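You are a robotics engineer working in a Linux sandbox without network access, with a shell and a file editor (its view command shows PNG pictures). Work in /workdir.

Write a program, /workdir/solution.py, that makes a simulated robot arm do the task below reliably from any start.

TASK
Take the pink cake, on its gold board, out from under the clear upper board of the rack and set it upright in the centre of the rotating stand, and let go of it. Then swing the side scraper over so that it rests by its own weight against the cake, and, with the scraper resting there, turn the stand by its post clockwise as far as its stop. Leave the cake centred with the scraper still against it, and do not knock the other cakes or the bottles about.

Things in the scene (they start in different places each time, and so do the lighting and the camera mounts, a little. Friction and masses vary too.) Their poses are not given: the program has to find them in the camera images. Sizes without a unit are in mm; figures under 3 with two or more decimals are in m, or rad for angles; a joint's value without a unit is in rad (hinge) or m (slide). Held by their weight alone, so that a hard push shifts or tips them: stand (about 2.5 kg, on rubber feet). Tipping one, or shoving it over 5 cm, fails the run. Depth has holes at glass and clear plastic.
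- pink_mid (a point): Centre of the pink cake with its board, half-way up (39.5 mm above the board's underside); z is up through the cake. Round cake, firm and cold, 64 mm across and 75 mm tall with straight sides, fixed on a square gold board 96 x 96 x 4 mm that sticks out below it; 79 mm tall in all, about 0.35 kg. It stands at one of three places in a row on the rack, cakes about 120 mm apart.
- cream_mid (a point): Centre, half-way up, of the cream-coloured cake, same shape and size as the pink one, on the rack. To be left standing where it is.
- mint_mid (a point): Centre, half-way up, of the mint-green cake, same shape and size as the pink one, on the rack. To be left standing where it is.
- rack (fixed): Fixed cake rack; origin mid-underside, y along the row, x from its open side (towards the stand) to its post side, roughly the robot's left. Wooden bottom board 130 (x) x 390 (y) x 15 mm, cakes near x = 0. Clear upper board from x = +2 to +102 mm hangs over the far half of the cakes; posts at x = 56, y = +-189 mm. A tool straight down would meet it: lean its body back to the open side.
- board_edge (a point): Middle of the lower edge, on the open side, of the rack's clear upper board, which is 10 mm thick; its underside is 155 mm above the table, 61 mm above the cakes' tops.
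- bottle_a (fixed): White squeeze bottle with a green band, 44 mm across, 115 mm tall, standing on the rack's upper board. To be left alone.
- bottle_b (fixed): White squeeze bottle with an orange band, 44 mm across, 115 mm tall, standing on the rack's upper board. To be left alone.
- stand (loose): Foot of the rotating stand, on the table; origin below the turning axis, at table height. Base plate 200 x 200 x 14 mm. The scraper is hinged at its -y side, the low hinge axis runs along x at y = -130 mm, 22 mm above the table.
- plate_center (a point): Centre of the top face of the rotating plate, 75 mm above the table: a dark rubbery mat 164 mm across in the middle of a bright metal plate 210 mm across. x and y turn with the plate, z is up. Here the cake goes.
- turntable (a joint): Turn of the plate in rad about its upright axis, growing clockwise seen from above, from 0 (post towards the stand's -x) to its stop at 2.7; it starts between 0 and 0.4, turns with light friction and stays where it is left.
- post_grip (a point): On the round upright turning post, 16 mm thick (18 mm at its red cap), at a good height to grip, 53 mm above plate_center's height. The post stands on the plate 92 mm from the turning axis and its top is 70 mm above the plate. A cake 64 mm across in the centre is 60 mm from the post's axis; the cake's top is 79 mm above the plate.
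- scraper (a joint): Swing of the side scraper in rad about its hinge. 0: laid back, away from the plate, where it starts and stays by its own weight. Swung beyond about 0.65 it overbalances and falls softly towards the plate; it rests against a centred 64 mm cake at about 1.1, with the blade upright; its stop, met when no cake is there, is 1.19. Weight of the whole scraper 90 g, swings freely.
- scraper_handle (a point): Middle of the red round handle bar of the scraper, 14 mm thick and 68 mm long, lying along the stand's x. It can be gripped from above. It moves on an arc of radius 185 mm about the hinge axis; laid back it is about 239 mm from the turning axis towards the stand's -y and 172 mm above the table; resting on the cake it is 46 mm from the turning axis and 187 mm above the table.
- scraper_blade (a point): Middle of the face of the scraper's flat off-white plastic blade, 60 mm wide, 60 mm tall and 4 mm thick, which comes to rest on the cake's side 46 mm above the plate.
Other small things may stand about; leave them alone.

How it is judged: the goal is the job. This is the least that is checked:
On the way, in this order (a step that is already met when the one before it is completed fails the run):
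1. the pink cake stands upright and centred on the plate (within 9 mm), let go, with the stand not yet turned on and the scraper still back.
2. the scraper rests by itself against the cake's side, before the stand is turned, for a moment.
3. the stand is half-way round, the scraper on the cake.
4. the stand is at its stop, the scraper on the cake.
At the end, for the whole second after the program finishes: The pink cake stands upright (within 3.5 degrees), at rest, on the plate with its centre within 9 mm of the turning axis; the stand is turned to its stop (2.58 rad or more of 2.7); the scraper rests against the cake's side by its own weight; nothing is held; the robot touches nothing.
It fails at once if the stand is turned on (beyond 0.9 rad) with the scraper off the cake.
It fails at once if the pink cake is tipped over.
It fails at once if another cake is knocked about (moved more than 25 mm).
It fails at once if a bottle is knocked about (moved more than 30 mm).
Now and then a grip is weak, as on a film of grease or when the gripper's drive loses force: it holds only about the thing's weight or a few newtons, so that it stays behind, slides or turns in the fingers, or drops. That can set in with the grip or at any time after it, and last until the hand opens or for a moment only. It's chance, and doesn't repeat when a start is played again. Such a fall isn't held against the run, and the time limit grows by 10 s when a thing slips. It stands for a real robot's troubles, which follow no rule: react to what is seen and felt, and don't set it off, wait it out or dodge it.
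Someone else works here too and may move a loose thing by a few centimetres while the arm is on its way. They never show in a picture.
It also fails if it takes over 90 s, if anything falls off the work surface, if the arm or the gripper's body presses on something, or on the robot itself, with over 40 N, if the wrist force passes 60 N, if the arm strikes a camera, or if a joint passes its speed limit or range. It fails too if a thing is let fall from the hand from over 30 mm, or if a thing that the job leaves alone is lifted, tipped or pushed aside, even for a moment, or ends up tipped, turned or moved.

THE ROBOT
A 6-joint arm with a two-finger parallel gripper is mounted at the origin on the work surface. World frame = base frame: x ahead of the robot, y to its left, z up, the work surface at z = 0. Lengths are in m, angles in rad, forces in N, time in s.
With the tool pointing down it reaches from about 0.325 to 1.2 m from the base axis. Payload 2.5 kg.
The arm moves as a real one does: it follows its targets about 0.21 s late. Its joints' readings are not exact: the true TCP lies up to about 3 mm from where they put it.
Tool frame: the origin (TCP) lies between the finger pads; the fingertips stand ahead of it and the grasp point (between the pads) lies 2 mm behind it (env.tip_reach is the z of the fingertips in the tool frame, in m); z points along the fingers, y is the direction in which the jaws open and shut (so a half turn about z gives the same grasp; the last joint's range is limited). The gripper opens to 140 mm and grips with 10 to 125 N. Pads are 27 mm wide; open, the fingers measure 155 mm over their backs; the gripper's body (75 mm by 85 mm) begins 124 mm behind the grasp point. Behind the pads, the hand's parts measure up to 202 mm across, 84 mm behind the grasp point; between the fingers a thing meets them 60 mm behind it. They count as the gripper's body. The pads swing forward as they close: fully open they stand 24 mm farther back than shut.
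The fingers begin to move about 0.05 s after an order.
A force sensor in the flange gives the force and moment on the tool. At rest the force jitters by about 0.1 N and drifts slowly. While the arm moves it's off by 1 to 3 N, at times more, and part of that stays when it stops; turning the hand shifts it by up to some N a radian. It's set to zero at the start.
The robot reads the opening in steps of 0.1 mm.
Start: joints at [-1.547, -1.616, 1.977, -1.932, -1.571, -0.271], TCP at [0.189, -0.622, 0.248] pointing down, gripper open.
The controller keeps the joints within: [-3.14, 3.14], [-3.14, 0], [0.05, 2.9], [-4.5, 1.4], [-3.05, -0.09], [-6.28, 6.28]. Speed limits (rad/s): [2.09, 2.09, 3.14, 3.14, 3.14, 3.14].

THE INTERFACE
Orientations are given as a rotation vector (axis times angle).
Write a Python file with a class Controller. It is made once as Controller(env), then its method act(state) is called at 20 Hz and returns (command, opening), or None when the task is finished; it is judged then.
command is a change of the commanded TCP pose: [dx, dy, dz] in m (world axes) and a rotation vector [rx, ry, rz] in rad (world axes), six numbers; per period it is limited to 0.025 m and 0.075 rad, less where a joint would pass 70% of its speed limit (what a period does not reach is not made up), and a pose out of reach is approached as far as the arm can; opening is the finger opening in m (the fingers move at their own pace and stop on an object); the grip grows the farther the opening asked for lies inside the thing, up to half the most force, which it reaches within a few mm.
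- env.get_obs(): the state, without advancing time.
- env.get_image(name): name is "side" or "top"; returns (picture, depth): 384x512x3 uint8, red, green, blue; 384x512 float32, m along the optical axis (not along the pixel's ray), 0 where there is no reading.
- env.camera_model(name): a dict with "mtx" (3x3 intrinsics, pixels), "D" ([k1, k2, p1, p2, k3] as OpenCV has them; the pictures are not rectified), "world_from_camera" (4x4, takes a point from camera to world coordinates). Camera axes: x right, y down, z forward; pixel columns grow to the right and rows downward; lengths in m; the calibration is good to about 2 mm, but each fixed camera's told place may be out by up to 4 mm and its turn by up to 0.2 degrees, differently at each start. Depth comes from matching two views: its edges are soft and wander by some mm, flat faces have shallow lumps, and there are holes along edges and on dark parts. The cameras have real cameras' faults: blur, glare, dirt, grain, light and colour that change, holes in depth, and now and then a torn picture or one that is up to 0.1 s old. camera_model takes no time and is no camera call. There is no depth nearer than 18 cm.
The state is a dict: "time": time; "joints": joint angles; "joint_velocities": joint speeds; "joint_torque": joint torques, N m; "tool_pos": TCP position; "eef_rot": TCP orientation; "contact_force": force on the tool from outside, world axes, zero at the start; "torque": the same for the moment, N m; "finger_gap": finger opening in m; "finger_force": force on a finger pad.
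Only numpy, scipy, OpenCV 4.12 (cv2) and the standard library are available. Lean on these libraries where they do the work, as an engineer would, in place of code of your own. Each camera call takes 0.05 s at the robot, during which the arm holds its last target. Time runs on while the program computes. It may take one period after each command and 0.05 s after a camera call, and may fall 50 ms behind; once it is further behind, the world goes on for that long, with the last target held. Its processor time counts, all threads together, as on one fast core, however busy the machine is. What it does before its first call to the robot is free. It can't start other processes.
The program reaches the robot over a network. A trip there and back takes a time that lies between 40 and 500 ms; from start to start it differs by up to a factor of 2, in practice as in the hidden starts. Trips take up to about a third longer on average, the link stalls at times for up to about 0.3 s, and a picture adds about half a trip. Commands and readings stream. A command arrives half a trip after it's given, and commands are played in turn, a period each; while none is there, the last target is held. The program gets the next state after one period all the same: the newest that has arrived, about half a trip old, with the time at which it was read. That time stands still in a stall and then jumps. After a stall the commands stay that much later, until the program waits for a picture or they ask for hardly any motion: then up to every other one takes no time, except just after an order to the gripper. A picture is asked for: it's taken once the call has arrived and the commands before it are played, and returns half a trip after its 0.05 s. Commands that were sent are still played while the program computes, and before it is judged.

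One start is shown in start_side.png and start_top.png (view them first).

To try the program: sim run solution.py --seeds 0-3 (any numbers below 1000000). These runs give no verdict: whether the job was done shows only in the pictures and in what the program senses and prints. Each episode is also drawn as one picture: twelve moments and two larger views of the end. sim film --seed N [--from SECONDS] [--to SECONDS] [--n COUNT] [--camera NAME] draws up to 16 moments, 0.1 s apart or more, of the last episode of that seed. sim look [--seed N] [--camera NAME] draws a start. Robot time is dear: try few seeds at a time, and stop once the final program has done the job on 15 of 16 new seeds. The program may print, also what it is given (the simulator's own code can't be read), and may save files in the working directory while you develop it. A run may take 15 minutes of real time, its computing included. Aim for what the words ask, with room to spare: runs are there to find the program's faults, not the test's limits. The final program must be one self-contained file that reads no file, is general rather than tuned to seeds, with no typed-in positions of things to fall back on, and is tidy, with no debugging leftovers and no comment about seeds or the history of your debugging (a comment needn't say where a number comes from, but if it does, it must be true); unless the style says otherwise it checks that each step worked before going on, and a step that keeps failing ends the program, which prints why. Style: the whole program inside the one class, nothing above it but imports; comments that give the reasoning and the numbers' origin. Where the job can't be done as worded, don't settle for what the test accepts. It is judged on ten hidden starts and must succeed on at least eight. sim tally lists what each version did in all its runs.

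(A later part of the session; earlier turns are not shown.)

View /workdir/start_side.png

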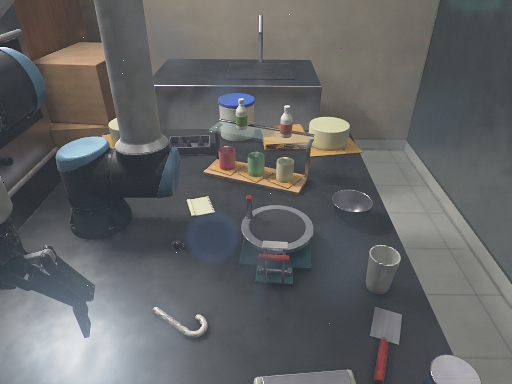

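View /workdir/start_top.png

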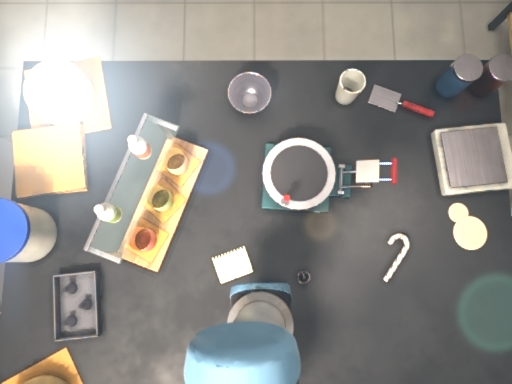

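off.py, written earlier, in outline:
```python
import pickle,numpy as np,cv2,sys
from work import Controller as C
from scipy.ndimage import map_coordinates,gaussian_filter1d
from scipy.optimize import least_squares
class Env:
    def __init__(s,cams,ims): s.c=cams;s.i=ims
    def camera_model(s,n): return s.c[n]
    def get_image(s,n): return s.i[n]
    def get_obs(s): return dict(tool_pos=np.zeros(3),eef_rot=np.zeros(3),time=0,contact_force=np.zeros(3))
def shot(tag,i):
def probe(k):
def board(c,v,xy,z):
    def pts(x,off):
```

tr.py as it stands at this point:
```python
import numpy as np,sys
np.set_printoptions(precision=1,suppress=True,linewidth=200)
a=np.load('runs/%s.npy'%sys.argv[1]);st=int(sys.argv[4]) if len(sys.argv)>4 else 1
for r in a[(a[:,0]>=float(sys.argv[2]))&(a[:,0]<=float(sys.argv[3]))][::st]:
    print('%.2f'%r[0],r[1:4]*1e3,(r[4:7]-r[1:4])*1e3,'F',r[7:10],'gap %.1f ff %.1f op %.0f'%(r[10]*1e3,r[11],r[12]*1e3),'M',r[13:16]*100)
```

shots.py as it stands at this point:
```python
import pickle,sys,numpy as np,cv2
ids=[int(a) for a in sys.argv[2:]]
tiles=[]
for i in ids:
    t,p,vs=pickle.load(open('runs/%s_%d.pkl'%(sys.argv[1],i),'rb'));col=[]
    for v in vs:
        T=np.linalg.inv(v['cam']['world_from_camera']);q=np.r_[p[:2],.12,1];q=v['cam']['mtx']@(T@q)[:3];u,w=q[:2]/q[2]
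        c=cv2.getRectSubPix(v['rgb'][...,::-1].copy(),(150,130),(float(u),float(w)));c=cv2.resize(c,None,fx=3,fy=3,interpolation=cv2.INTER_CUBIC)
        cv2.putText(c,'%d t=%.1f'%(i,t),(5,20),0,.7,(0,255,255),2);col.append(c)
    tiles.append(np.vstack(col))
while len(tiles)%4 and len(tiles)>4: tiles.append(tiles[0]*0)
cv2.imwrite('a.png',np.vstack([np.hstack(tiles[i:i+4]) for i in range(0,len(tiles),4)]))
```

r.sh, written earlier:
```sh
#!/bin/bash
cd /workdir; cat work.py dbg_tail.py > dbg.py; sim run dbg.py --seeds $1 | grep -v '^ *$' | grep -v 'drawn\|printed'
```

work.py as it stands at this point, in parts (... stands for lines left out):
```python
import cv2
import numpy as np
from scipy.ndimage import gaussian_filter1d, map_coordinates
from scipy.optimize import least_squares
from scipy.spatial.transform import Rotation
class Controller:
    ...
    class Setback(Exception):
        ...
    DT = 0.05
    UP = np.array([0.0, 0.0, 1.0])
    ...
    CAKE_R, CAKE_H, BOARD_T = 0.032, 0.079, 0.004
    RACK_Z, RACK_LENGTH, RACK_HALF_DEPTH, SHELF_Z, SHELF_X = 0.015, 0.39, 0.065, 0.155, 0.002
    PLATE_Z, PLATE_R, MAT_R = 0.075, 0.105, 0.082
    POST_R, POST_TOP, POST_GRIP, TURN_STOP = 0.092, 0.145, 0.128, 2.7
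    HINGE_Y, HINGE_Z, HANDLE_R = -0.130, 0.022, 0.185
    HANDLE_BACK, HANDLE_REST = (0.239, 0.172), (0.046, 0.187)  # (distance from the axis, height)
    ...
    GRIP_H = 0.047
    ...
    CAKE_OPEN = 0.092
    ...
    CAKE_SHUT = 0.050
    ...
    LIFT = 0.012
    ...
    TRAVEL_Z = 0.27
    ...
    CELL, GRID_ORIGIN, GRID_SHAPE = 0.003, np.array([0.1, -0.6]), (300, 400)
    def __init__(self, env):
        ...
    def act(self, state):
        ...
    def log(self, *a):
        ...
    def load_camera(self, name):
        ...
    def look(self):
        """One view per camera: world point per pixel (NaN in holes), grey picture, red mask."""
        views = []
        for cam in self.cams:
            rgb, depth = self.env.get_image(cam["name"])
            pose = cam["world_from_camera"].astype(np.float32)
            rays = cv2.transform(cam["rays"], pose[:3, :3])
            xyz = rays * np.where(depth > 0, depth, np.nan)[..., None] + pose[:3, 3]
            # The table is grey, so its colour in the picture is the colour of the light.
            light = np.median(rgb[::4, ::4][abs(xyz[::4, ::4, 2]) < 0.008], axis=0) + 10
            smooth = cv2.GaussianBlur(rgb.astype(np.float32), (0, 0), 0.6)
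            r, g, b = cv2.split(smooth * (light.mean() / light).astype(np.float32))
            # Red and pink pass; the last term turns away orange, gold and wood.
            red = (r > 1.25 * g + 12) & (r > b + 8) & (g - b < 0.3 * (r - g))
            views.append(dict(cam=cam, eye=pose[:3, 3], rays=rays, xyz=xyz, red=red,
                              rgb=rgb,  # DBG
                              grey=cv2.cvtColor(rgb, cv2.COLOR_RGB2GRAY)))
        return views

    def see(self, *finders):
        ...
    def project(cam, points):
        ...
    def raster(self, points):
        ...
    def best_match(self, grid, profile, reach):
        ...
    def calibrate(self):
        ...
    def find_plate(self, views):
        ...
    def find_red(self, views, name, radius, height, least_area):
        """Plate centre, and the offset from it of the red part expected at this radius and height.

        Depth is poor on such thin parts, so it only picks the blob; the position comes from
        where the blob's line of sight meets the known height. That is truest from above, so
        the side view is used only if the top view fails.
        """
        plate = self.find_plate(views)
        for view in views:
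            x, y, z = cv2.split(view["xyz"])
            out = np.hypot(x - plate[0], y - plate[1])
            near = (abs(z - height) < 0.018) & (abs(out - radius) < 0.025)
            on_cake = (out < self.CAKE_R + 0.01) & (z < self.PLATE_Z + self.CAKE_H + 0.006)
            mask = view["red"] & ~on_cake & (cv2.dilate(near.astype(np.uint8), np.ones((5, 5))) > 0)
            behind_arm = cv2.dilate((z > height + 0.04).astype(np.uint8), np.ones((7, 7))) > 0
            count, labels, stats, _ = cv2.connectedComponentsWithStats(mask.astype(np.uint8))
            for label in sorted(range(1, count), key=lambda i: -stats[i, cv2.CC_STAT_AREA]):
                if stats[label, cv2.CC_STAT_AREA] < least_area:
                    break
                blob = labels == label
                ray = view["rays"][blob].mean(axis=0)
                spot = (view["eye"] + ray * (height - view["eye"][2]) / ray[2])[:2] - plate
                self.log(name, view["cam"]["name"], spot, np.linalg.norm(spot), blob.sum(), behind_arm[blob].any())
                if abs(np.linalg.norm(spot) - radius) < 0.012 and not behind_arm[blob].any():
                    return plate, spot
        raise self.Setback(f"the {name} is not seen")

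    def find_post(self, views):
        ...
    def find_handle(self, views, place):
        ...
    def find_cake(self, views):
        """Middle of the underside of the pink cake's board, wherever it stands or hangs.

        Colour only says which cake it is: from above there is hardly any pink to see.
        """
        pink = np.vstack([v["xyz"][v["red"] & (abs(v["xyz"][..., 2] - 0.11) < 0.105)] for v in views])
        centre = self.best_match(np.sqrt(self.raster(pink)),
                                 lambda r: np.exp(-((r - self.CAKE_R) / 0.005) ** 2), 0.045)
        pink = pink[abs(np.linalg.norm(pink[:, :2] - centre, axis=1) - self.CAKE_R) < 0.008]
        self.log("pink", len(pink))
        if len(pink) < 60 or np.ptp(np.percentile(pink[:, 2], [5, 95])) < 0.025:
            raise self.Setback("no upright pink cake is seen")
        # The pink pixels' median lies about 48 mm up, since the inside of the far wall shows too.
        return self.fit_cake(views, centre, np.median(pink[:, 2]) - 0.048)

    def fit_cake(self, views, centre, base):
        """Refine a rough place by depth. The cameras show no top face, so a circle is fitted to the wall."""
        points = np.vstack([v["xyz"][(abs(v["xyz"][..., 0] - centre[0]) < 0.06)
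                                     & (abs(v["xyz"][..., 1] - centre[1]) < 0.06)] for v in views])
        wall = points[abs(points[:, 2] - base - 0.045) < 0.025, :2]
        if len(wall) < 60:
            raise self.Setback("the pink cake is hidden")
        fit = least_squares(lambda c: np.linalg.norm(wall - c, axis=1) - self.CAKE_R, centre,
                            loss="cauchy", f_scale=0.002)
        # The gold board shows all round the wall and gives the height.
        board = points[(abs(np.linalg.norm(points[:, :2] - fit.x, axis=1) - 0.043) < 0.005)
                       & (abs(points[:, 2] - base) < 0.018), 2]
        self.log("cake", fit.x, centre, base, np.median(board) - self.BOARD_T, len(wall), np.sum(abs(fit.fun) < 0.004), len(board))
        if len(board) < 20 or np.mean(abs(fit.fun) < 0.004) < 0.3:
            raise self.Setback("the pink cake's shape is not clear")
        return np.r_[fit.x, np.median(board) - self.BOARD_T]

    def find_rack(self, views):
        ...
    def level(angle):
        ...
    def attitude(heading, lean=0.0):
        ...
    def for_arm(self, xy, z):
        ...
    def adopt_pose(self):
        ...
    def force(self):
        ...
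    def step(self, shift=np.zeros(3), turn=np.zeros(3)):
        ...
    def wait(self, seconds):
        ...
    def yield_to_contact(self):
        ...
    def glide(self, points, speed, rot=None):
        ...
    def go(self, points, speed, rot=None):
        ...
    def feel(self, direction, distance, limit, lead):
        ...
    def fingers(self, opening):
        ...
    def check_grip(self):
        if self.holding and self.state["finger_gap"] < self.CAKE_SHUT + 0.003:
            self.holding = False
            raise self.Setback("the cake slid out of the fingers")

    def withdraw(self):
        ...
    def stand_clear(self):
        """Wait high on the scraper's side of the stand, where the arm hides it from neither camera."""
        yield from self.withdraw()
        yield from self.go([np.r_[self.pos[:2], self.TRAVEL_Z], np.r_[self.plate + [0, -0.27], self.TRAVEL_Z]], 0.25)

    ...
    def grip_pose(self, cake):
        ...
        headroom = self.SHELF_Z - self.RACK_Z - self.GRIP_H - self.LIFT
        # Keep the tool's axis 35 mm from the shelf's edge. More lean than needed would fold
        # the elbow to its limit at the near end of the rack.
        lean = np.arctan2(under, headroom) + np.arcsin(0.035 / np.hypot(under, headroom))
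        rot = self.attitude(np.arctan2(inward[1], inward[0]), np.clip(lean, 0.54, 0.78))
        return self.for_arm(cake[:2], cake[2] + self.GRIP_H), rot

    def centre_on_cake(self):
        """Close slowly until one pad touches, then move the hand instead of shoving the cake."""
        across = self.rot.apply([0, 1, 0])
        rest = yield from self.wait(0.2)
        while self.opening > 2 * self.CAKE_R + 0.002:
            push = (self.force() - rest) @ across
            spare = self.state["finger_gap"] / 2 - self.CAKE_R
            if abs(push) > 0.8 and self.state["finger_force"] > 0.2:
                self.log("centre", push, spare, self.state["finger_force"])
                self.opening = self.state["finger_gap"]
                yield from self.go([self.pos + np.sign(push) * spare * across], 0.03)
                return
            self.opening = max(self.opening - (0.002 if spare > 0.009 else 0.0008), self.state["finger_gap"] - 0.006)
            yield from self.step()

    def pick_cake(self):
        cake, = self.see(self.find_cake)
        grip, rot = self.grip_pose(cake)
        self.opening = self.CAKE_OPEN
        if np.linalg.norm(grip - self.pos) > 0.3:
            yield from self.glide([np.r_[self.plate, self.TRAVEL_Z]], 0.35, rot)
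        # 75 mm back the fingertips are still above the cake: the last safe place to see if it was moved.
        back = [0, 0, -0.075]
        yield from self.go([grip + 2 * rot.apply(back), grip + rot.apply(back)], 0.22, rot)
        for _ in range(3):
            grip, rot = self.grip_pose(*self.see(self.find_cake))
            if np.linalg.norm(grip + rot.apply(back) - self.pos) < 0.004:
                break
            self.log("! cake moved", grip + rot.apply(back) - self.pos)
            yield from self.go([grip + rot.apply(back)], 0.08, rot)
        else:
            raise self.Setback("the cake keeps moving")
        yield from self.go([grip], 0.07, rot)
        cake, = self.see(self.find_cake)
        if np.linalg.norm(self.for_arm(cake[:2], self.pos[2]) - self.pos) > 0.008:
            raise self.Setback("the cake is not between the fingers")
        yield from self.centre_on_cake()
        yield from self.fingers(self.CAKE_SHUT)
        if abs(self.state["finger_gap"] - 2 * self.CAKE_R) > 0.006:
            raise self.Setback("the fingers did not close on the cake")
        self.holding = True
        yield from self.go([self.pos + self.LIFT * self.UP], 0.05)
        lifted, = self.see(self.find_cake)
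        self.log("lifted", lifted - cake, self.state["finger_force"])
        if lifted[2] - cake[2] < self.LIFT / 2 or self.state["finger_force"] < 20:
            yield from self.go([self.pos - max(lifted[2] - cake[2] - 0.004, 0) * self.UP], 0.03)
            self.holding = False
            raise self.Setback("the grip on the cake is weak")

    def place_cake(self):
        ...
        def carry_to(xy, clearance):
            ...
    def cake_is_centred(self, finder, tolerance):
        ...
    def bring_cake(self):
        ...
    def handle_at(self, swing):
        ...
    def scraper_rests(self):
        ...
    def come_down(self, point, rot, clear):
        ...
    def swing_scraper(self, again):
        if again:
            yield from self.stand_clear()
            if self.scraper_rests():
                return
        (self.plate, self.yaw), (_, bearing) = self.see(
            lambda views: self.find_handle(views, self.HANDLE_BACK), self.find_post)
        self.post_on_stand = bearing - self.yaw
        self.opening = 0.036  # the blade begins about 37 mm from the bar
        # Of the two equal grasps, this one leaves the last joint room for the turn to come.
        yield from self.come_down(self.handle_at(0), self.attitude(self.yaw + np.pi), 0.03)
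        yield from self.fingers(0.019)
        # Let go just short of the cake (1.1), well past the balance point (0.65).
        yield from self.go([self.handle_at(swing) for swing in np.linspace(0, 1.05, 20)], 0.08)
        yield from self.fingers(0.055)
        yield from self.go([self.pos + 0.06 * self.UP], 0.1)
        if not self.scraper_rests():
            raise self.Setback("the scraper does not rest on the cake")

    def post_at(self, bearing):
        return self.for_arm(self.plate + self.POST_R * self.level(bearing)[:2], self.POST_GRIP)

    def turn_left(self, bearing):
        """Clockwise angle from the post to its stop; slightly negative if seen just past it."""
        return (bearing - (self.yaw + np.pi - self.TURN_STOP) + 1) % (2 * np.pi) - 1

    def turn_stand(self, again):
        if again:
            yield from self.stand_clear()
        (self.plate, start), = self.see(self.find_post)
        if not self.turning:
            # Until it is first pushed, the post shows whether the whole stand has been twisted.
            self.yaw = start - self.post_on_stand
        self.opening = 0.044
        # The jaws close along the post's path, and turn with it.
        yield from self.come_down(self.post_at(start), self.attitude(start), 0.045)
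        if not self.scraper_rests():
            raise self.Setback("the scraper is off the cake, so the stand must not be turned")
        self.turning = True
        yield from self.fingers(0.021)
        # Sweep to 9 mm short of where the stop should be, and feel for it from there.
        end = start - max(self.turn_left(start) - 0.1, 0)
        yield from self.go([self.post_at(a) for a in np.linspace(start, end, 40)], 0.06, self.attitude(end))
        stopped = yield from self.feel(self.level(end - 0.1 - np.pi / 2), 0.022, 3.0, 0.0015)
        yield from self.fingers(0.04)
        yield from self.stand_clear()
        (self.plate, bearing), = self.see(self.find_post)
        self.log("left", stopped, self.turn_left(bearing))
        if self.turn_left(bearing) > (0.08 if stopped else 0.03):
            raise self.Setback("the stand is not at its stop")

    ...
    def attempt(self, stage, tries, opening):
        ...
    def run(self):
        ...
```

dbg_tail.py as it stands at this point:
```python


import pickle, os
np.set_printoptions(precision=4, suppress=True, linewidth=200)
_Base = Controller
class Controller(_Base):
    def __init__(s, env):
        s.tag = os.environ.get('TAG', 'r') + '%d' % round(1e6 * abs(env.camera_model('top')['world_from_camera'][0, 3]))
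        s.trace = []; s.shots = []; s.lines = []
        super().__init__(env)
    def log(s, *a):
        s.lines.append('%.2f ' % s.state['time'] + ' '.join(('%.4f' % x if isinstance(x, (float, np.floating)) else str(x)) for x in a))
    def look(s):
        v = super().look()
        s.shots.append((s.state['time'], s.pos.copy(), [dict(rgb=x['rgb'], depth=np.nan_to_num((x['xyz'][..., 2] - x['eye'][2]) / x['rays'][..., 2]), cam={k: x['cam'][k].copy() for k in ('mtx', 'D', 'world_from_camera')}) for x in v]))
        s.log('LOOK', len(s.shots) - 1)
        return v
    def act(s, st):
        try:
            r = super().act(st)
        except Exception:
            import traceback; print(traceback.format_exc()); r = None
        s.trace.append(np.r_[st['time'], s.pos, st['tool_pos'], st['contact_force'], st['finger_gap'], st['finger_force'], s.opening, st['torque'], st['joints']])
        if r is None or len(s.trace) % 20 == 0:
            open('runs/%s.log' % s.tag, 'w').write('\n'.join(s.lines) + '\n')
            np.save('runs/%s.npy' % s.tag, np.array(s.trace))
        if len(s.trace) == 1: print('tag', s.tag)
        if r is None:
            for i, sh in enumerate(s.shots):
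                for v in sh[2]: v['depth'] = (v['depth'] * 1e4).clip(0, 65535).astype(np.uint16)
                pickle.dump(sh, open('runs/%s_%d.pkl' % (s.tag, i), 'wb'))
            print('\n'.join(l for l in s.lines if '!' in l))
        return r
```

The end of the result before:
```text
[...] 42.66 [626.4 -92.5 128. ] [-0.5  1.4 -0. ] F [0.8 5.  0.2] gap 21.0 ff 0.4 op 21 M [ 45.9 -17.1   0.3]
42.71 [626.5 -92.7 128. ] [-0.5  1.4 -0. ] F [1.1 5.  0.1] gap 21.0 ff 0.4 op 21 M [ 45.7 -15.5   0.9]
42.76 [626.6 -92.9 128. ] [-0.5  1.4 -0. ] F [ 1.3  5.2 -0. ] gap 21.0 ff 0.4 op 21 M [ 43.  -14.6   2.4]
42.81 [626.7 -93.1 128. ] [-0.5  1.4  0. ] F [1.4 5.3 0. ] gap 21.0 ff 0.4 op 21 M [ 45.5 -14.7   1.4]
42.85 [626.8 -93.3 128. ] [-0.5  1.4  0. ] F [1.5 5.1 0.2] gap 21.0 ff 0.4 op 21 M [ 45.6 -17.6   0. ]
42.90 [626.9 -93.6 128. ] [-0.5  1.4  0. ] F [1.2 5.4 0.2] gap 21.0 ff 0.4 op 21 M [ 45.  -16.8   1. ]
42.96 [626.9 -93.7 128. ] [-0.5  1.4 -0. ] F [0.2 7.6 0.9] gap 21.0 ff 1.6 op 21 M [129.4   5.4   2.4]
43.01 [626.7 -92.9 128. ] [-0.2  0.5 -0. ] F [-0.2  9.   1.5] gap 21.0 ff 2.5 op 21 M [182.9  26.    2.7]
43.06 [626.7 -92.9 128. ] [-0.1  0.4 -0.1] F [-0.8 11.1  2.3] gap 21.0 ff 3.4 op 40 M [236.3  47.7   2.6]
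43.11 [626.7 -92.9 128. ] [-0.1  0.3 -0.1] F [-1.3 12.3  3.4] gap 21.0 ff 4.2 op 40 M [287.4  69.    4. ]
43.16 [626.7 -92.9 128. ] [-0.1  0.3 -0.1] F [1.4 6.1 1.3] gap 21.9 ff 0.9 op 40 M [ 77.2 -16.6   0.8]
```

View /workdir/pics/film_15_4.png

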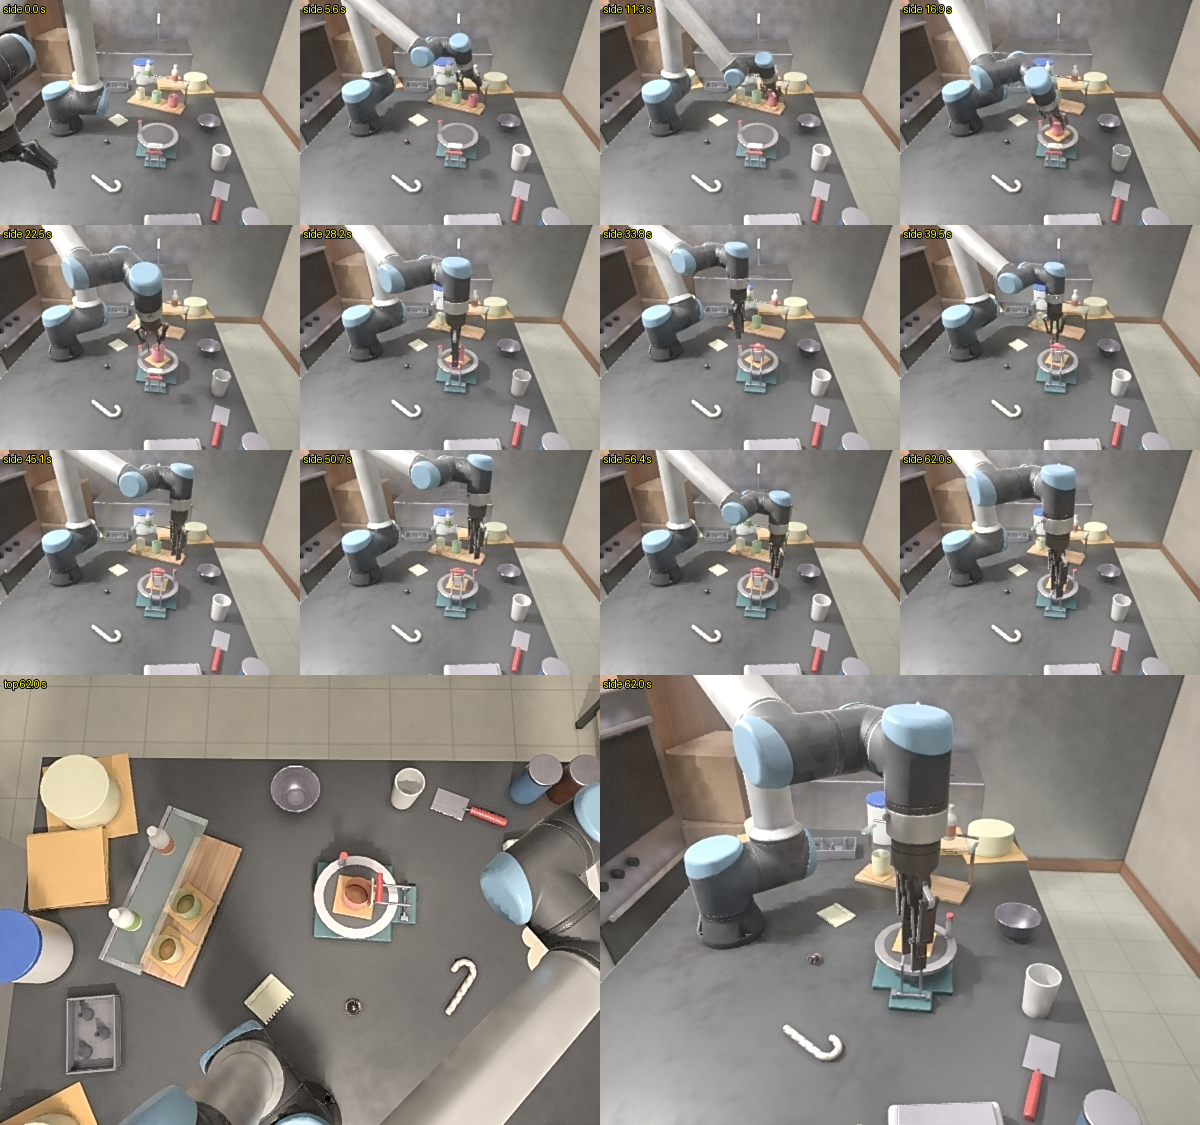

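```bash
cd /workdir; cat > ed.py <<'E'
s=open('work.py').read()
def rep(a,b,new):
    global s
    i=s.index(a);j=s.index(b,i);s=s[:i]+new+s[j:]
def sub(a,b):
    global s
    assert a in s,a
    s=s.replace(a,b)
def save(): open('work.py','w').write(s)
E
python3 - <<'E'
from ed import *
sub("cv2.dilate(near.astype(np.uint8), np.ones((5, 5)))","cv2.dilate(near.astype(np.uint8), np.ones((11, 11)))")
sub("self.plate + [0, -0.27]","self.plate + [-0.15, -0.25]")
sub('''(self.plate, self.yaw), (_, bearing) = self.see(
            lambda views: self.find_handle(views, self.HANDLE_BACK), self.find_post)
        self.post_on_stand = bearing - self.yaw
''','''(self.plate, self.yaw), (_, self.bearing) = self.see(
            lambda views: self.find_handle(views, self.HANDLE_BACK), self.find_post)
''')
rep("    def turn_stand","        self.opening = 0.044",'''    def turn_stand(self, again):
        # From over the scraper the arm may hide the post, so the earlier sighting is tried first.
        if again:
            yield from self.stand_clear()
            (self.plate, bearing), = self.see(self.find_post)
            if not self.turning:
                # Until it is first pushed, the post shows how far the whole stand was twisted.
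                self.yaw += bearing - self.bearing
            self.bearing = bearing
        start = self.bearing
''')
save()
E
python3 - <<'E'
import sys,glob,re;sys.path.insert(0,'.')
from off import *
for tag in ('r307580','r300205','r308798','r336557'):
    L=open('runs/%s.log'%tag).read().split('\n');k=None;ids=[]
    for l in L:
        if 'LOOK' in l:k=int(l.split()[-1])
        if 'placed' in l and k>5: ids.append(k)
    for i in ids:
        c,v,p=shot(tag,i);pl=c.find_plate(v[:1]);print(tag,i,'board',board(c,v[0],pl,.078)-np.r_[pl,0,0],'wall',c.fit_cake(v,pl,.075)[:2]-c.find_plate(v))
c,v,p=shot('r300205',16);c.log=print;c.find_post(v)
E
./r.sh 7-12
```

```text
r307580 12 board [ 0.0014 -0.001   0.8355  0.0486] wall [ 0.0011 -0.0003]
r307580 23 board [-0.0006  0.0005  1.3281  0.0485] wall [-0.0035 -0.0036]
r300205 11 board [ 0.     -0.0046  0.8605  0.0494] wall [ 0.0009 -0.0025]
r300205 27 board [-0.0038  0.0035  1.3929  0.0493] wall [-0.0029  0.0029]
r308798 11 board [ 0.0005 -0.0006  0.8873  0.049 ] wall [ 0.0008 -0.0013]
r308798 22 board [-0.0003  0.0011  1.3343  0.0492] wall [ 0.0003 -0.0001]
r336557 11 board [-0.002  -0.003   0.9764  0.0489] wall [ 0.0002 -0.0018]
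r336557 22 board [-0.0023  0.0029  0.0127  0.0488] wall [-0.0017  0.0013]
plate [ 0.5435 -0.1297  0.081 ] 96 81
post top [-0.0902  0.0173] 0.09185606924069835 39 True
post side [-0.0104  0.0267] 0.028702164269976085 40 True
post side [-0.0904  0.0132] 0.09135027137641186 38 False
seed 7: ran (70.79 s)
  peaks (forces smoothed over 0.04 s; joint_speed as a share of its limit): {'wrist_N': 8.91, 'joint_speed': 0.28}
    tag r297665
    11.3 s: the grip on the cake is weak; trying again
    21.0 s: the grip on the cake is weak; trying again
    Done: cake centred, scraper resting on it, stand at its stop.
    11.34 ! setback the grip on the cake is weak
    19.98 ! see no upright pink cake is seen
    19.98 ! see no upright pink cake is seen
    20.96 ! setback the grip on the cake is weak
    29.18 ! see no upright pink cake is seen
seed 8: ran (52.14 s)
  peaks (forces smoothed over 0.04 s; joint_speed as a share of its limit): {'wrist_N': 9.28, 'joint_speed': 0.28}; upsets: ['stand was moved 16 mm at 15.2 s']
    tag r328389
    Done: cake centred, scraper resting on it, stand at its stop.
seed 9: ran (51.8 s)
  peaks (forces smoothed over 0.04 s; joint_speed as a share of its limit): {'wrist_N': 8.63, 'joint_speed': 0.27}; upsets: ['stand was moved 22 mm at 14.3 s']
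    tag r307017
    Done: cake centred, scraper resting on it, stand at its stop.
seed 10: ran (15.35 s)
  peaks (forces smoothed over 0.04 s; joint_speed as a share of its limit): {'wrist_N': 7.88, 'joint_speed': 0.23}
    tag r334644
    10.5 s: no upright pink cake is seen; trying again
    10.5 s: no upright pink cake is seen; trying again
    10.5 s: no upright pink cake is seen; trying again
    10.5 s: no upright pink cake is seen; trying again
    Stopped: no upright pink cake is seen.
    10.52 ! see no upright pink cake is seen
    10.52 ! see no upright pink cake is seen
    10.52 ! see no upright pink cake is seen
    10.52 ! setback no upright pink cake is seen
    10.52 ! see no upright pink cake is seen
    10.52 ! see no upright pink cake is seen
    10.52 ! see no upright pink cake is seen
    10.52 ! setback no upright pink cake is seen
    10.52 ! see no upright pink cake is seen
    10.52 ! see no upright pink cake is seen
    10.52 ! see no upright pink cake is seen
    10.52 ! setback no upright pink cake is seen
    10.52 ! see no upright pink cake is seen
    10.52 ! see no upright pink cake is seen
    10.52 ! see no upright pink cake is seen
    10.52 ! setback no upright pink cake is seen
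    10.52 ! see no upright pink cake is seen
    10.52 ! see no upright pink cake is seen
    10.52 ! see no upright pink cake is seen
seed 11: ran (52.02 s)
  peaks (forces smoothed over 0.04 s; joint_speed as a share of its limit): {'wrist_N': 9.55, 'joint_speed': 0.31}
    tag r305970
    Done: cake centred, scraper resting on it, stand at its stop.
    10.76 ! see no upright pink cake is seen
seed 12: ran (50.77 s)
  peaks (forces smoothed over 0.04 s; joint_speed as a share of its limit): {'wrist_N': 8.9, 'joint_speed': 0.27}
    tag r317450
    Done: cake centred, scraper resting on it, stand at its stop.
6 run
```

```bash
cd /workdir; awk '$1>5 && $1<31' runs/r297665.log | grep -v "plate"| cut -c1-120;  awk '$1>5' runs/r334644.log | grep -v "plate"| cut -c1-120 | head -24; awk '$1>9 && $1<11' runs/r305970.log; python3 tr.py r297665 9.6 11.5 2; python3 shots.py r334644 5 6 7 8; cp a.png b.png;  python3 shots.py r297665 5 6 7 8
```

View /workdir/a.png

View /workdir/b.png

```text
6.51 at [0.3781 0.3186 0.1254] [-0.0766 -2.0408  2.6416 -2.3072 -1.0465  1.8377]
6.51 LOOK 5
6.51 pink 273
6.51 cake [0.3898 0.3551] [0.388 0.354] 0.0179 0.0149 486 355 150
8.33 at [0.3898 0.3551 0.0619] [ 0.0364 -1.7855  2.6835 -2.6677 -1.0654  1.9657]
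8.33 LOOK 6
8.33 pink 265
8.33 cake [0.3893 0.3547] [0.391 0.354] 0.0168 0.0156 492 312 90
10.11 gap 0.0619 62.2485
10.81 at [0.3898 0.3551 0.0739] [ 0.0376 -1.8138  2.6728 -2.629  -1.066   1.9671]
10.81 LOOK 7
10.81 pink 246
10.81 cake [0.3895 0.354 ] [0.388 0.354] 0.0253 0.0213 415 301 103
10.81 lifted [ 0.0002 -0.0007  0.0057] 63.3061
11.34 at [0.3898 0.3551 0.0722] [ 0.0376 -1.8145  2.6726 -2.6279 -1.066   1.9671]
11.34 ! setback the grip on the cake is weak
11.74 gap 0.0920 0.0000
13.84 at [0.3612 0.2649 0.23  ] [-0.2638 -2.2953  2.5058 -1.8075 -1.0314  1.6213]
13.84 LOOK 8
13.84 pink 279
13.84 cake [0.3877 0.3524] [0.388 0.351] 0.0183 0.0149 543 428 260
13.84 placed [-0.1538  0.4449 -0.0601]
13.84 LOOK 9
13.84 pink 288
13.84 cake [0.3878 0.3527] [0.388 0.354] 0.0180 0.0153 527 399 271
15.62 at [0.3761 0.316  0.1266] [-0.0846 -2.0525  2.6435 -2.293  -1.0454  1.8286]
15.62 LOOK 10
15.62 pink 281
15.62 cake [0.3876 0.3526] [0.385 0.351] 0.0183 0.0148 521 378 152
17.46 at [0.3876 0.3526 0.0618] [ 0.0293 -1.7949  2.6883 -2.6591 -1.064   1.9578]
17.46 LOOK 11
17.46 pink 260
17.46 cake [0.389  0.3521] [0.388 0.351] 0.0183 0.0154 511 331 105
19.23 gap 0.0619 62.2268
19.98 at [0.3876 0.3526 0.0738] [ 0.0305 -1.8242  2.6772 -2.6191 -1.0645  1.9592]
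19.98 LOOK 12
19.98 pink 325
19.98 ! see no upright pink cake is seen
19.98 LOOK 13
19.98 pink 301
19.98 ! see no upright pink cake is seen
19.98 LOOK 14
19.98 pink 241
19.98 cake [0.3873 0.3514] [0.388 0.351] 0.0247 0.0214 439 316 98
19.98 lifted [-0.0017 -0.0007  0.006 ] 63.3091
20.96 at [0.3876 0.3526 0.0719] [ 0.0304 -1.8239  2.6774 -2.6195 -1.0645  1.9592]
20.96 ! setback the grip on the cake is weak
21.36 gap 0.0920 0.0000
23.21 at [0.359  0.2622 0.23  ] [-0.2751 -2.3047  2.5074 -1.7931 -1.0311  1.6082]
23.21 LOOK 15
23.21 pink 273
23.21 cake [0.3868 0.3501] [0.385 0.351] 0.0193 0.0145 531 407 276
23.21 placed [-0.1547  0.4427 -0.0605]
23.21 LOOK 16
23.21 pink 274
23.21 cake [0.3859 0.3498] [0.385 0.348] 0.0178 0.0146 552 426 273
24.92 at [0.3742 0.3131 0.1259] [-0.0953 -2.0635  2.647  -2.2792 -1.0441  1.8163]
24.92 LOOK 17
24.92 pink 280
24.92 cake [0.3863 0.3494] [0.385 0.348] 0.0186 0.0143 510 376 156
26.74 at [0.3863 0.3494 0.0613] [ 0.0201 -1.8027  2.6927 -2.6508 -1.0622  1.9475]
26.74 LOOK 18
26.74 pink 266
26.74 cake [0.3862 0.3499] [0.385 0.351] 0.0160 0.0155 534 328 109
28.48 gap 0.0618 62.3108
29.18 at [0.3863 0.3494 0.0733] [ 0.0213 -1.8312  2.6818 -2.6117 -1.0628  1.9489]
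29.18 LOOK 19
29.18 pink 265
29.18 cake [0.3872 0.3497] [0.388 0.348] 0.0244 0.0224 471 339 109
29.18 lifted [ 0.0011 -0.0002  0.0069] 63.3093
29.18 LOOK 20
29.18 pink 333
29.18 ! see no upright pink cake is seen
29.18 LOOK 21
29.18 pink 247
29.18 cake [0.3864 0.3489] [0.385 0.348] 0.0246 0.0208 455 341 115
29.18 post top [-0.0878  0.0177] 0.0895 55 False
6.18 at [0.5068 0.2501 0.1257] [-0.2089 -1.7948  2.4918 -2.3441 -1.0358  1.72  ]
6.18 LOOK 5
6.18 pink 272
6.18 cake [0.5201 0.287 ] [0.52  0.288] 0.0140 0.0148 545 390 156
8.08 at [0.5201 0.287  0.0618] [-0.1192 -1.6103  2.5231 -2.6122 -1.0449  1.8234]
8.08 LOOK 6
8.08 pink 257
8.08 cake [0.5189 0.2869] [0.52  0.288] 0.0110 0.0151 446 293 111
9.82 gap 0.0620 62.4047
10.52 at [0.5201 0.287  0.0738] [-0.1182 -1.6323  2.5146 -2.5819 -1.0454  1.8246]
10.52 LOOK 7
10.52 pink 309
10.52 ! see no upright pink cake is seen
10.52 LOOK 8
10.52 pink 317
10.52 ! see no upright pink cake is seen
10.52 LOOK 9
10.52 pink 312
10.52 ! see no upright pink cake is seen
10.52 ! setback no upright pink cake is seen
10.52 LOOK 10
10.52 pink 299
10.52 ! see no upright pink cake is seen
10.52 LOOK 11
10.06 gap 0.0619 62.3427
10.76 at [0.3692 0.3433 0.0731] [ 0.0134 -1.8908  2.7225 -2.6181 -1.0721  2.0009]
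10.76 LOOK 7
10.76 pink 298
10.76 ! see no upright pink cake is seen
10.76 LOOK 8
10.76 pink 212
10.76 cake [0.3695 0.3452] [0.37  0.348] 0.0163 0.0229 354 211 113
10.76 lifted [-0.0002 -0.0005  0.0079] 63.1888
10.76 LOOK 9
10.76 pink 219
10.76 cake [0.3705 0.3438] [0.37  0.345] 0.0195 0.0227 327 231 117
10.76 plate [ 0.5314 -0.1019  0.0815] 72 60
10.76 post side [-0.0891  0.0276] 0.0932 34 False
9.61 [389.8 355.1  61.9] [0. 0. 0.] F [ 0.1 -2.5  0.3] gap 68.8 ff 0.0 op 67 M [-124.9   37.1   -3.4]
9.71 [389.8 355.1  61.9] [-0.  0. -0.] F [-0.1 -2.5  0.1] gap 67.3 ff 0.0 op 65 M [-124.9   36.    -1.8]
9.81 [389.8 355.1  61.9] [0. 0. 0.] F [ 0.1 -2.8  0.2] gap 65.6 ff 0.0 op 50 M [-126.7   36.8   -4.2]
9.91 [389.8 355.1  61.9] [0.4 0.1 0.4] F [-0.9 -2.6  5.4] gap 61.9 ff 62.3 op 50 M [-60.6  46.6  12.1]
10.01 [389.8 355.1  61.9] [0.4 0.2 0.4] F [-0.3 -2.4  5.7] gap 61.9 ff 62.2 op 50 M [-34.7  23.4   3.8]
10.11 [389.8 355.1  62.1] [0.4 0.2 0.2] F [-0.3 -2.4  5.8] gap 61.9 ff 62.2 op 50 M [-34.9  24.2   4.5]
10.21 [389.8 355.1  64.5] [ 0.4  0.1 -2.2] F [-0.5 -2.3  5.7] gap 61.9 ff 62.3 op 50 M [-34.4  22.5   3. ]
10.31 [389.8 355.1  69.1] [ 0.3  0.1 -6.7] F [ 0.9 -1.6  0.6] gap 61.9 ff 62.8 op 50 M [-103.7   -0.6  -16.3]
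10.41 [389.8 355.1  72.9] [-0.3 -0.1 -9.9] F [-0.4 -2.5 -4.5] gap 61.8 ff 63.3 op 50 M [-202.    64.5   -0.3]
10.51 [389.8 355.1  73.9] [-0.4 -0.1 -8.3] F [-0.4 -2.5 -4.5] gap 61.8 ff 63.3 op 50 M [-196.7   60.3   -1.3]
10.61 [389.8 355.1  73.9] [-0.3 -0.1 -4.8] F [ 0.  -2.3 -3.7] gap 61.8 ff 63.3 op 50 M [-192.7   59.6   -2.8]
10.71 [389.8 355.1  73.9] [-0.3 -0.1 -2.4] F [-0.9 -2.  -4. ] gap 61.8 ff 63.3 op 50 M [-193.4   59.7   -2. ]
10.81 [389.8 355.1  73.8] [-0.3 -0.1 -1. ] F [-0.6 -2.2 -4.5] gap 61.8 ff 63.3 op 50 M [-195.    59.6   -1.1]
11.14 [389.8 355.1  72.7] [-0.4 -0.1  0.7] F [ 0.5 -2.  -5.1] gap 61.8 ff 63.3 op 50 M [-195.4   59.4   -2.4]
11.24 [389.8 355.1  72.2] [-0.4 -0.1  1.2] F [ 0.2 -2.2 -4.5] gap 61.8 ff 63.3 op 50 M [-194.1   60.1   -1.8]
11.34 [389.8 355.1  72.2] [-0.3 -0.1  0.7] F [ 0.5 -2.2 -4.2] gap 61.8 ff 63.3 op 92 M [-194.7   57.6   -2. ]
11.37 [389.8 355.1  72.2] [-0.3 -0.1  0.6] F [ 0.  -2.2 -4.8] gap 61.8 ff 63.3 op 92 M [-196.2   60.    -1.7]
11.37 [389.8 355.1  72.2] [-0.3 -0.1  0.6] F [ 0.  -2.2 -4.8] gap 61.8 ff 63.3 op 92 M [-196.2   60.    -1.7]
```

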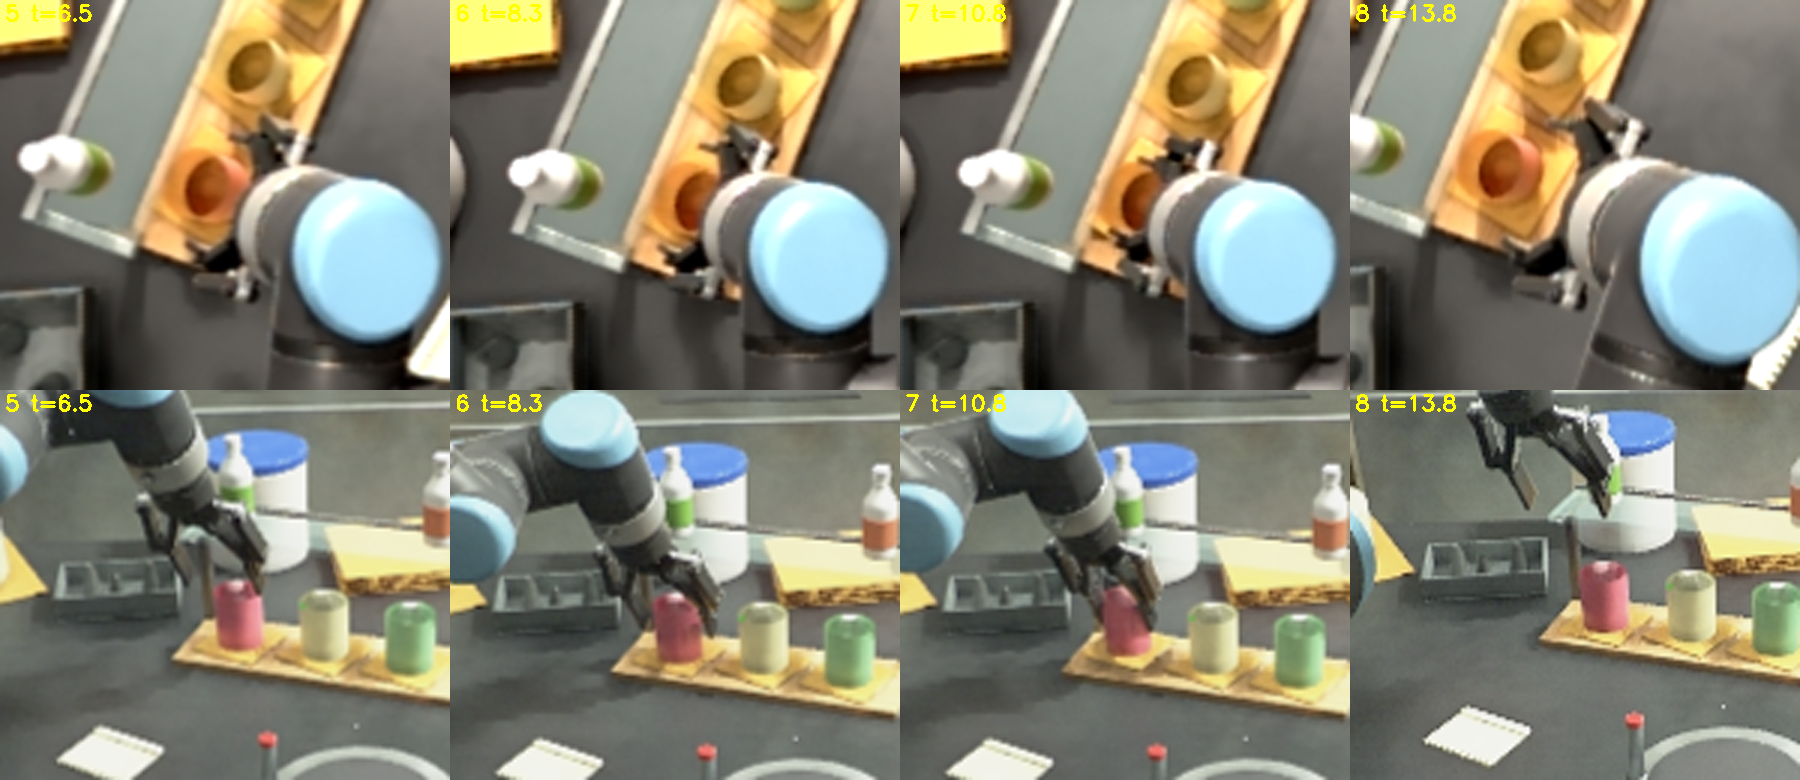

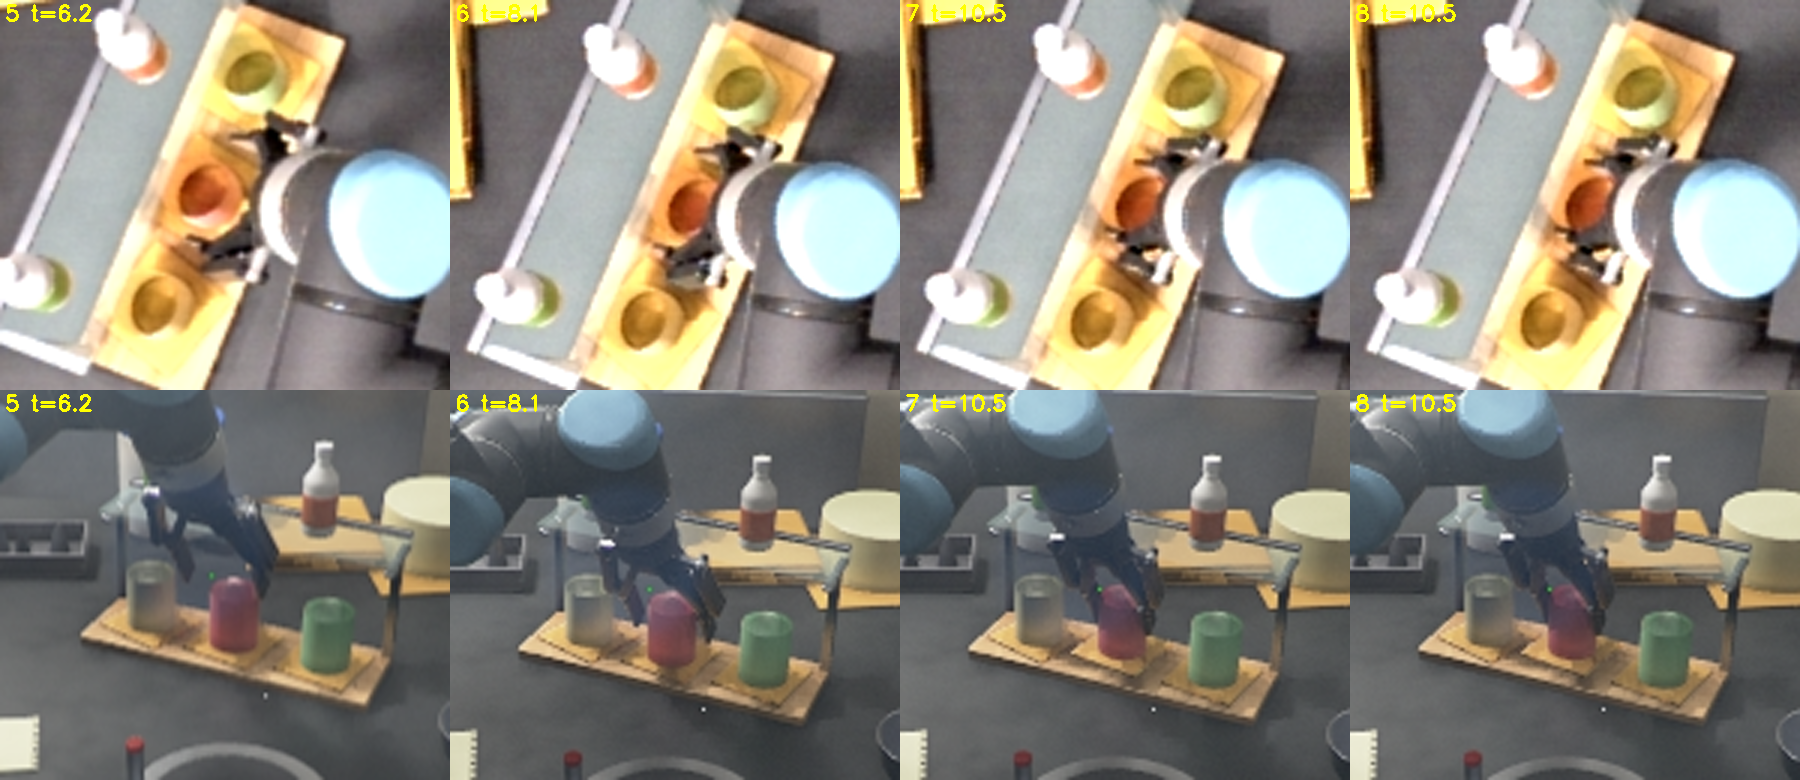

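```bash
cd /workdir; python3 - <<'E'
from ed import *
sub("(r > b + 8)","(r > 0.85 * b)")
rep("        pink = np.vstack([v[\"xyz\"][v[\"red\"]","    def fit_cake",'''        pink = np.vstack([v["xyz"][v["red"] & (abs(v["xyz"][..., 2] - 0.11) < 0.105)] for v in views])
        for _ in range(4):
            centre = self.best_match(np.sqrt(self.raster(pink)),
                                     lambda r: np.exp(-((r - self.CAKE_R) / 0.005) ** 2), 0.045)
            off = abs(np.linalg.norm(pink[:, :2] - centre, axis=1) - self.CAKE_R)
            heights = pink[off < 0.008, 2]
            self.log("pink", centre, len(heights))
            # Red handles can outvote a half-hidden cake, but they are not tall.
            if len(heights) >= 50 and np.ptp(np.percentile(heights, [15, 85])) > 0.02:
                # The median lies about 48 mm up, since the inside of the far wall shows too.
                return self.fit_cake(views, centre, np.median(heights) - 0.048)
            pink = pink[off > 0.02]
        if self.holding:  # glare can wash the colour out, but a held cake is at the hand
            return self.fit_cake(views, self.pos[:2], self.pos[2] - self.GRIP_H)
        raise self.Setback("no upright pink cake is seen")

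''')
sub("        yield from self.centre_on_cake()\n","        yield from self.centre_on_cake()\n")
sub('''        yield from self.centre_on_cake()
''','''        empty = yield from self.wait(0.2)
        yield from self.centre_on_cake(empty)
''')
sub("def centre_on_cake(self):","def centre_on_cake(self, empty):")
sub('''        rest = yield from self.wait(0.2)
        while self.opening''','''        while self.opening''')
sub("push = (self.force() - rest) @ across","push = (self.force() - empty) @ across")
rep("        lifted, = self.see","            self.holding = False\n            raise self.Setback(\"the grip",'''        weight = (empty - (yield from self.wait(0.15)))[2]
        rise = self.see(self.find_cake)[0][2] - cake[2]
        self.log("lifted", rise, weight, self.state["finger_force"])
        # The cake weighs about 3.4 N. Soft depth edges show only half or so of the lift.
        if weight < 1.7 or rise < self.LIFT / 4 or self.state["finger_force"] < 20:
            yield from self.go([self.pos - np.clip(rise, 0, self.LIFT) * self.UP], 0.03)
''')
save()
E
cat > audit.py <<'E'
import sys,glob,re
from off import *
for tag in sys.argv[1:]:
    L=open('runs/%s.log'%tag).read().split('\n');k=None;o=[]
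    for l in L:
        if 'LOOK' in l:k=int(l.split()[-1])
        if ('placed' in l or 'held' in l) and k>5:
            c,v,p=shot(tag,k)
            try:
                pl=c.find_plate(v[:1]);w=c.fit_cake(v,pl,.075) if 'placed' in l else c.find_cake(v)
                z=.078 if 'placed' in l else w[2]+.004
                o.append('%s B%s W%s'%(l.split()[1][0],((board(c,v[0],w[:2],z)[:2]-pl)*1e3).round(1),((w[:2]-c.find_plate(v))*1e3).round(1)))
            except Exception as e: pass
    print(tag,' | '.join(o))
E
python3 audit.py r307580 r300205 r308798 r336557 r297665 r328389 r307017 r305970 r317450
python3 - <<'E'
import sys;sys.path.insert(0,'.')
from off import *
for t,i in (('r334644',7),('r334644',8),('r297665',12),('r305970',7)):
    c,v,p=shot(t,i);c.log=print;c.find_cake(v)
E
grep -h "left\|centre " runs/r{297665,328389,307017,305970,317450}.log
```

```text
r307580 h B[-16.6   8.2] W[-17.2   8. ] | h B[ 0.  -0.3] W[-0.7  0.1] | p B[ 1.4 -1. ] W[ 1.1 -0.3] | p B[-0.6  0.5] W[-3.5 -3.6]
r300205 h B[-1.  -0.2] W[0.  2.2] | p B[ 0.1 -4.6] W[ 0.9 -2.5] | p B[-3.9  3.5] W[-2.9  2.9]
r308798 h B[-0.6  0.6] W[-0.5 -0.4] | p B[ 0.4 -0.6] W[ 0.8 -1.3] | p B[-0.3  1.1] W[ 0.3 -0.1]
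r336557 h B[0.2 0.7] W[1.4 2. ] | p B[-2. -3.] W[ 0.2 -1.8] | p B[-2.3  3. ] W[-1.7  1.3]
r297665 h B[0.6 0.1] W[0.6 0.7] | p B[ 0.2 -1.9] W[-0.2 -1.7] | p B[1.2 4.1] W[ 0.5 -1.5]
r328389 h B[-10.4 -13.9] W[-10.8 -13.5] | h B[-0.1 -2.1] W[-0.3 -0.3] | p B[ 1.  -1.6] W[1.8 0.1] | p B[-1.7 -0.9] W[-1.1 -4.6]
r307017 h B[18.1 11.1] W[16.8 11.2] | h B[ 2.8 -0.4] W[ 2.5 -0.3] | p B[-0.4 -1.2] W[ 0.  -1.5] | p B[-0.5  3.8] W[-0.8 -1.5]
r305970 h B[-1. -3.] W[0.8 1.5] | p B[-2.8  4.6] W[-2.3 -1.1]
r317450 h B[-0.4 -1. ] W[-0.4  0. ] | p B[ 0.3 -2.8] W[ 1. -1.] | p B[ 0.1 -0.6] W[-0.3 -4. ]
pink [ 0.802 -0.498] 309
pink [ 0.544 -0.33 ] 192
pink [0.52  0.288] 157
cake [0.5203 0.2856] [0.52  0.288] 0.006977774 0.013736136 577 275 42
pink [ 0.802 -0.498] 316
pink [0.52  0.288] 174
cake [0.5197 0.2859] [0.52  0.288] 0.010353722 0.015781112 464 290 61
pink [ 0.796 -0.51 ] 324
pink [0.385 0.351] 242
cake [0.3869 0.3521] [0.385 0.351] 0.02445329 0.022798993 412 300 112
pink [ 0.799 -0.51 ] 298
pink [0.37  0.345] 217
cake [0.3692 0.344 ] [0.37  0.345] 0.019303478 0.022934116 334 236 118
68.78 left True 0.0074
50.12 left True 0.0008
9.21 centre 3.2886 0.0025 1.2645
49.81 left True -0.0136
49.99 left True -0.0035
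48.70 left True 0.0016
```

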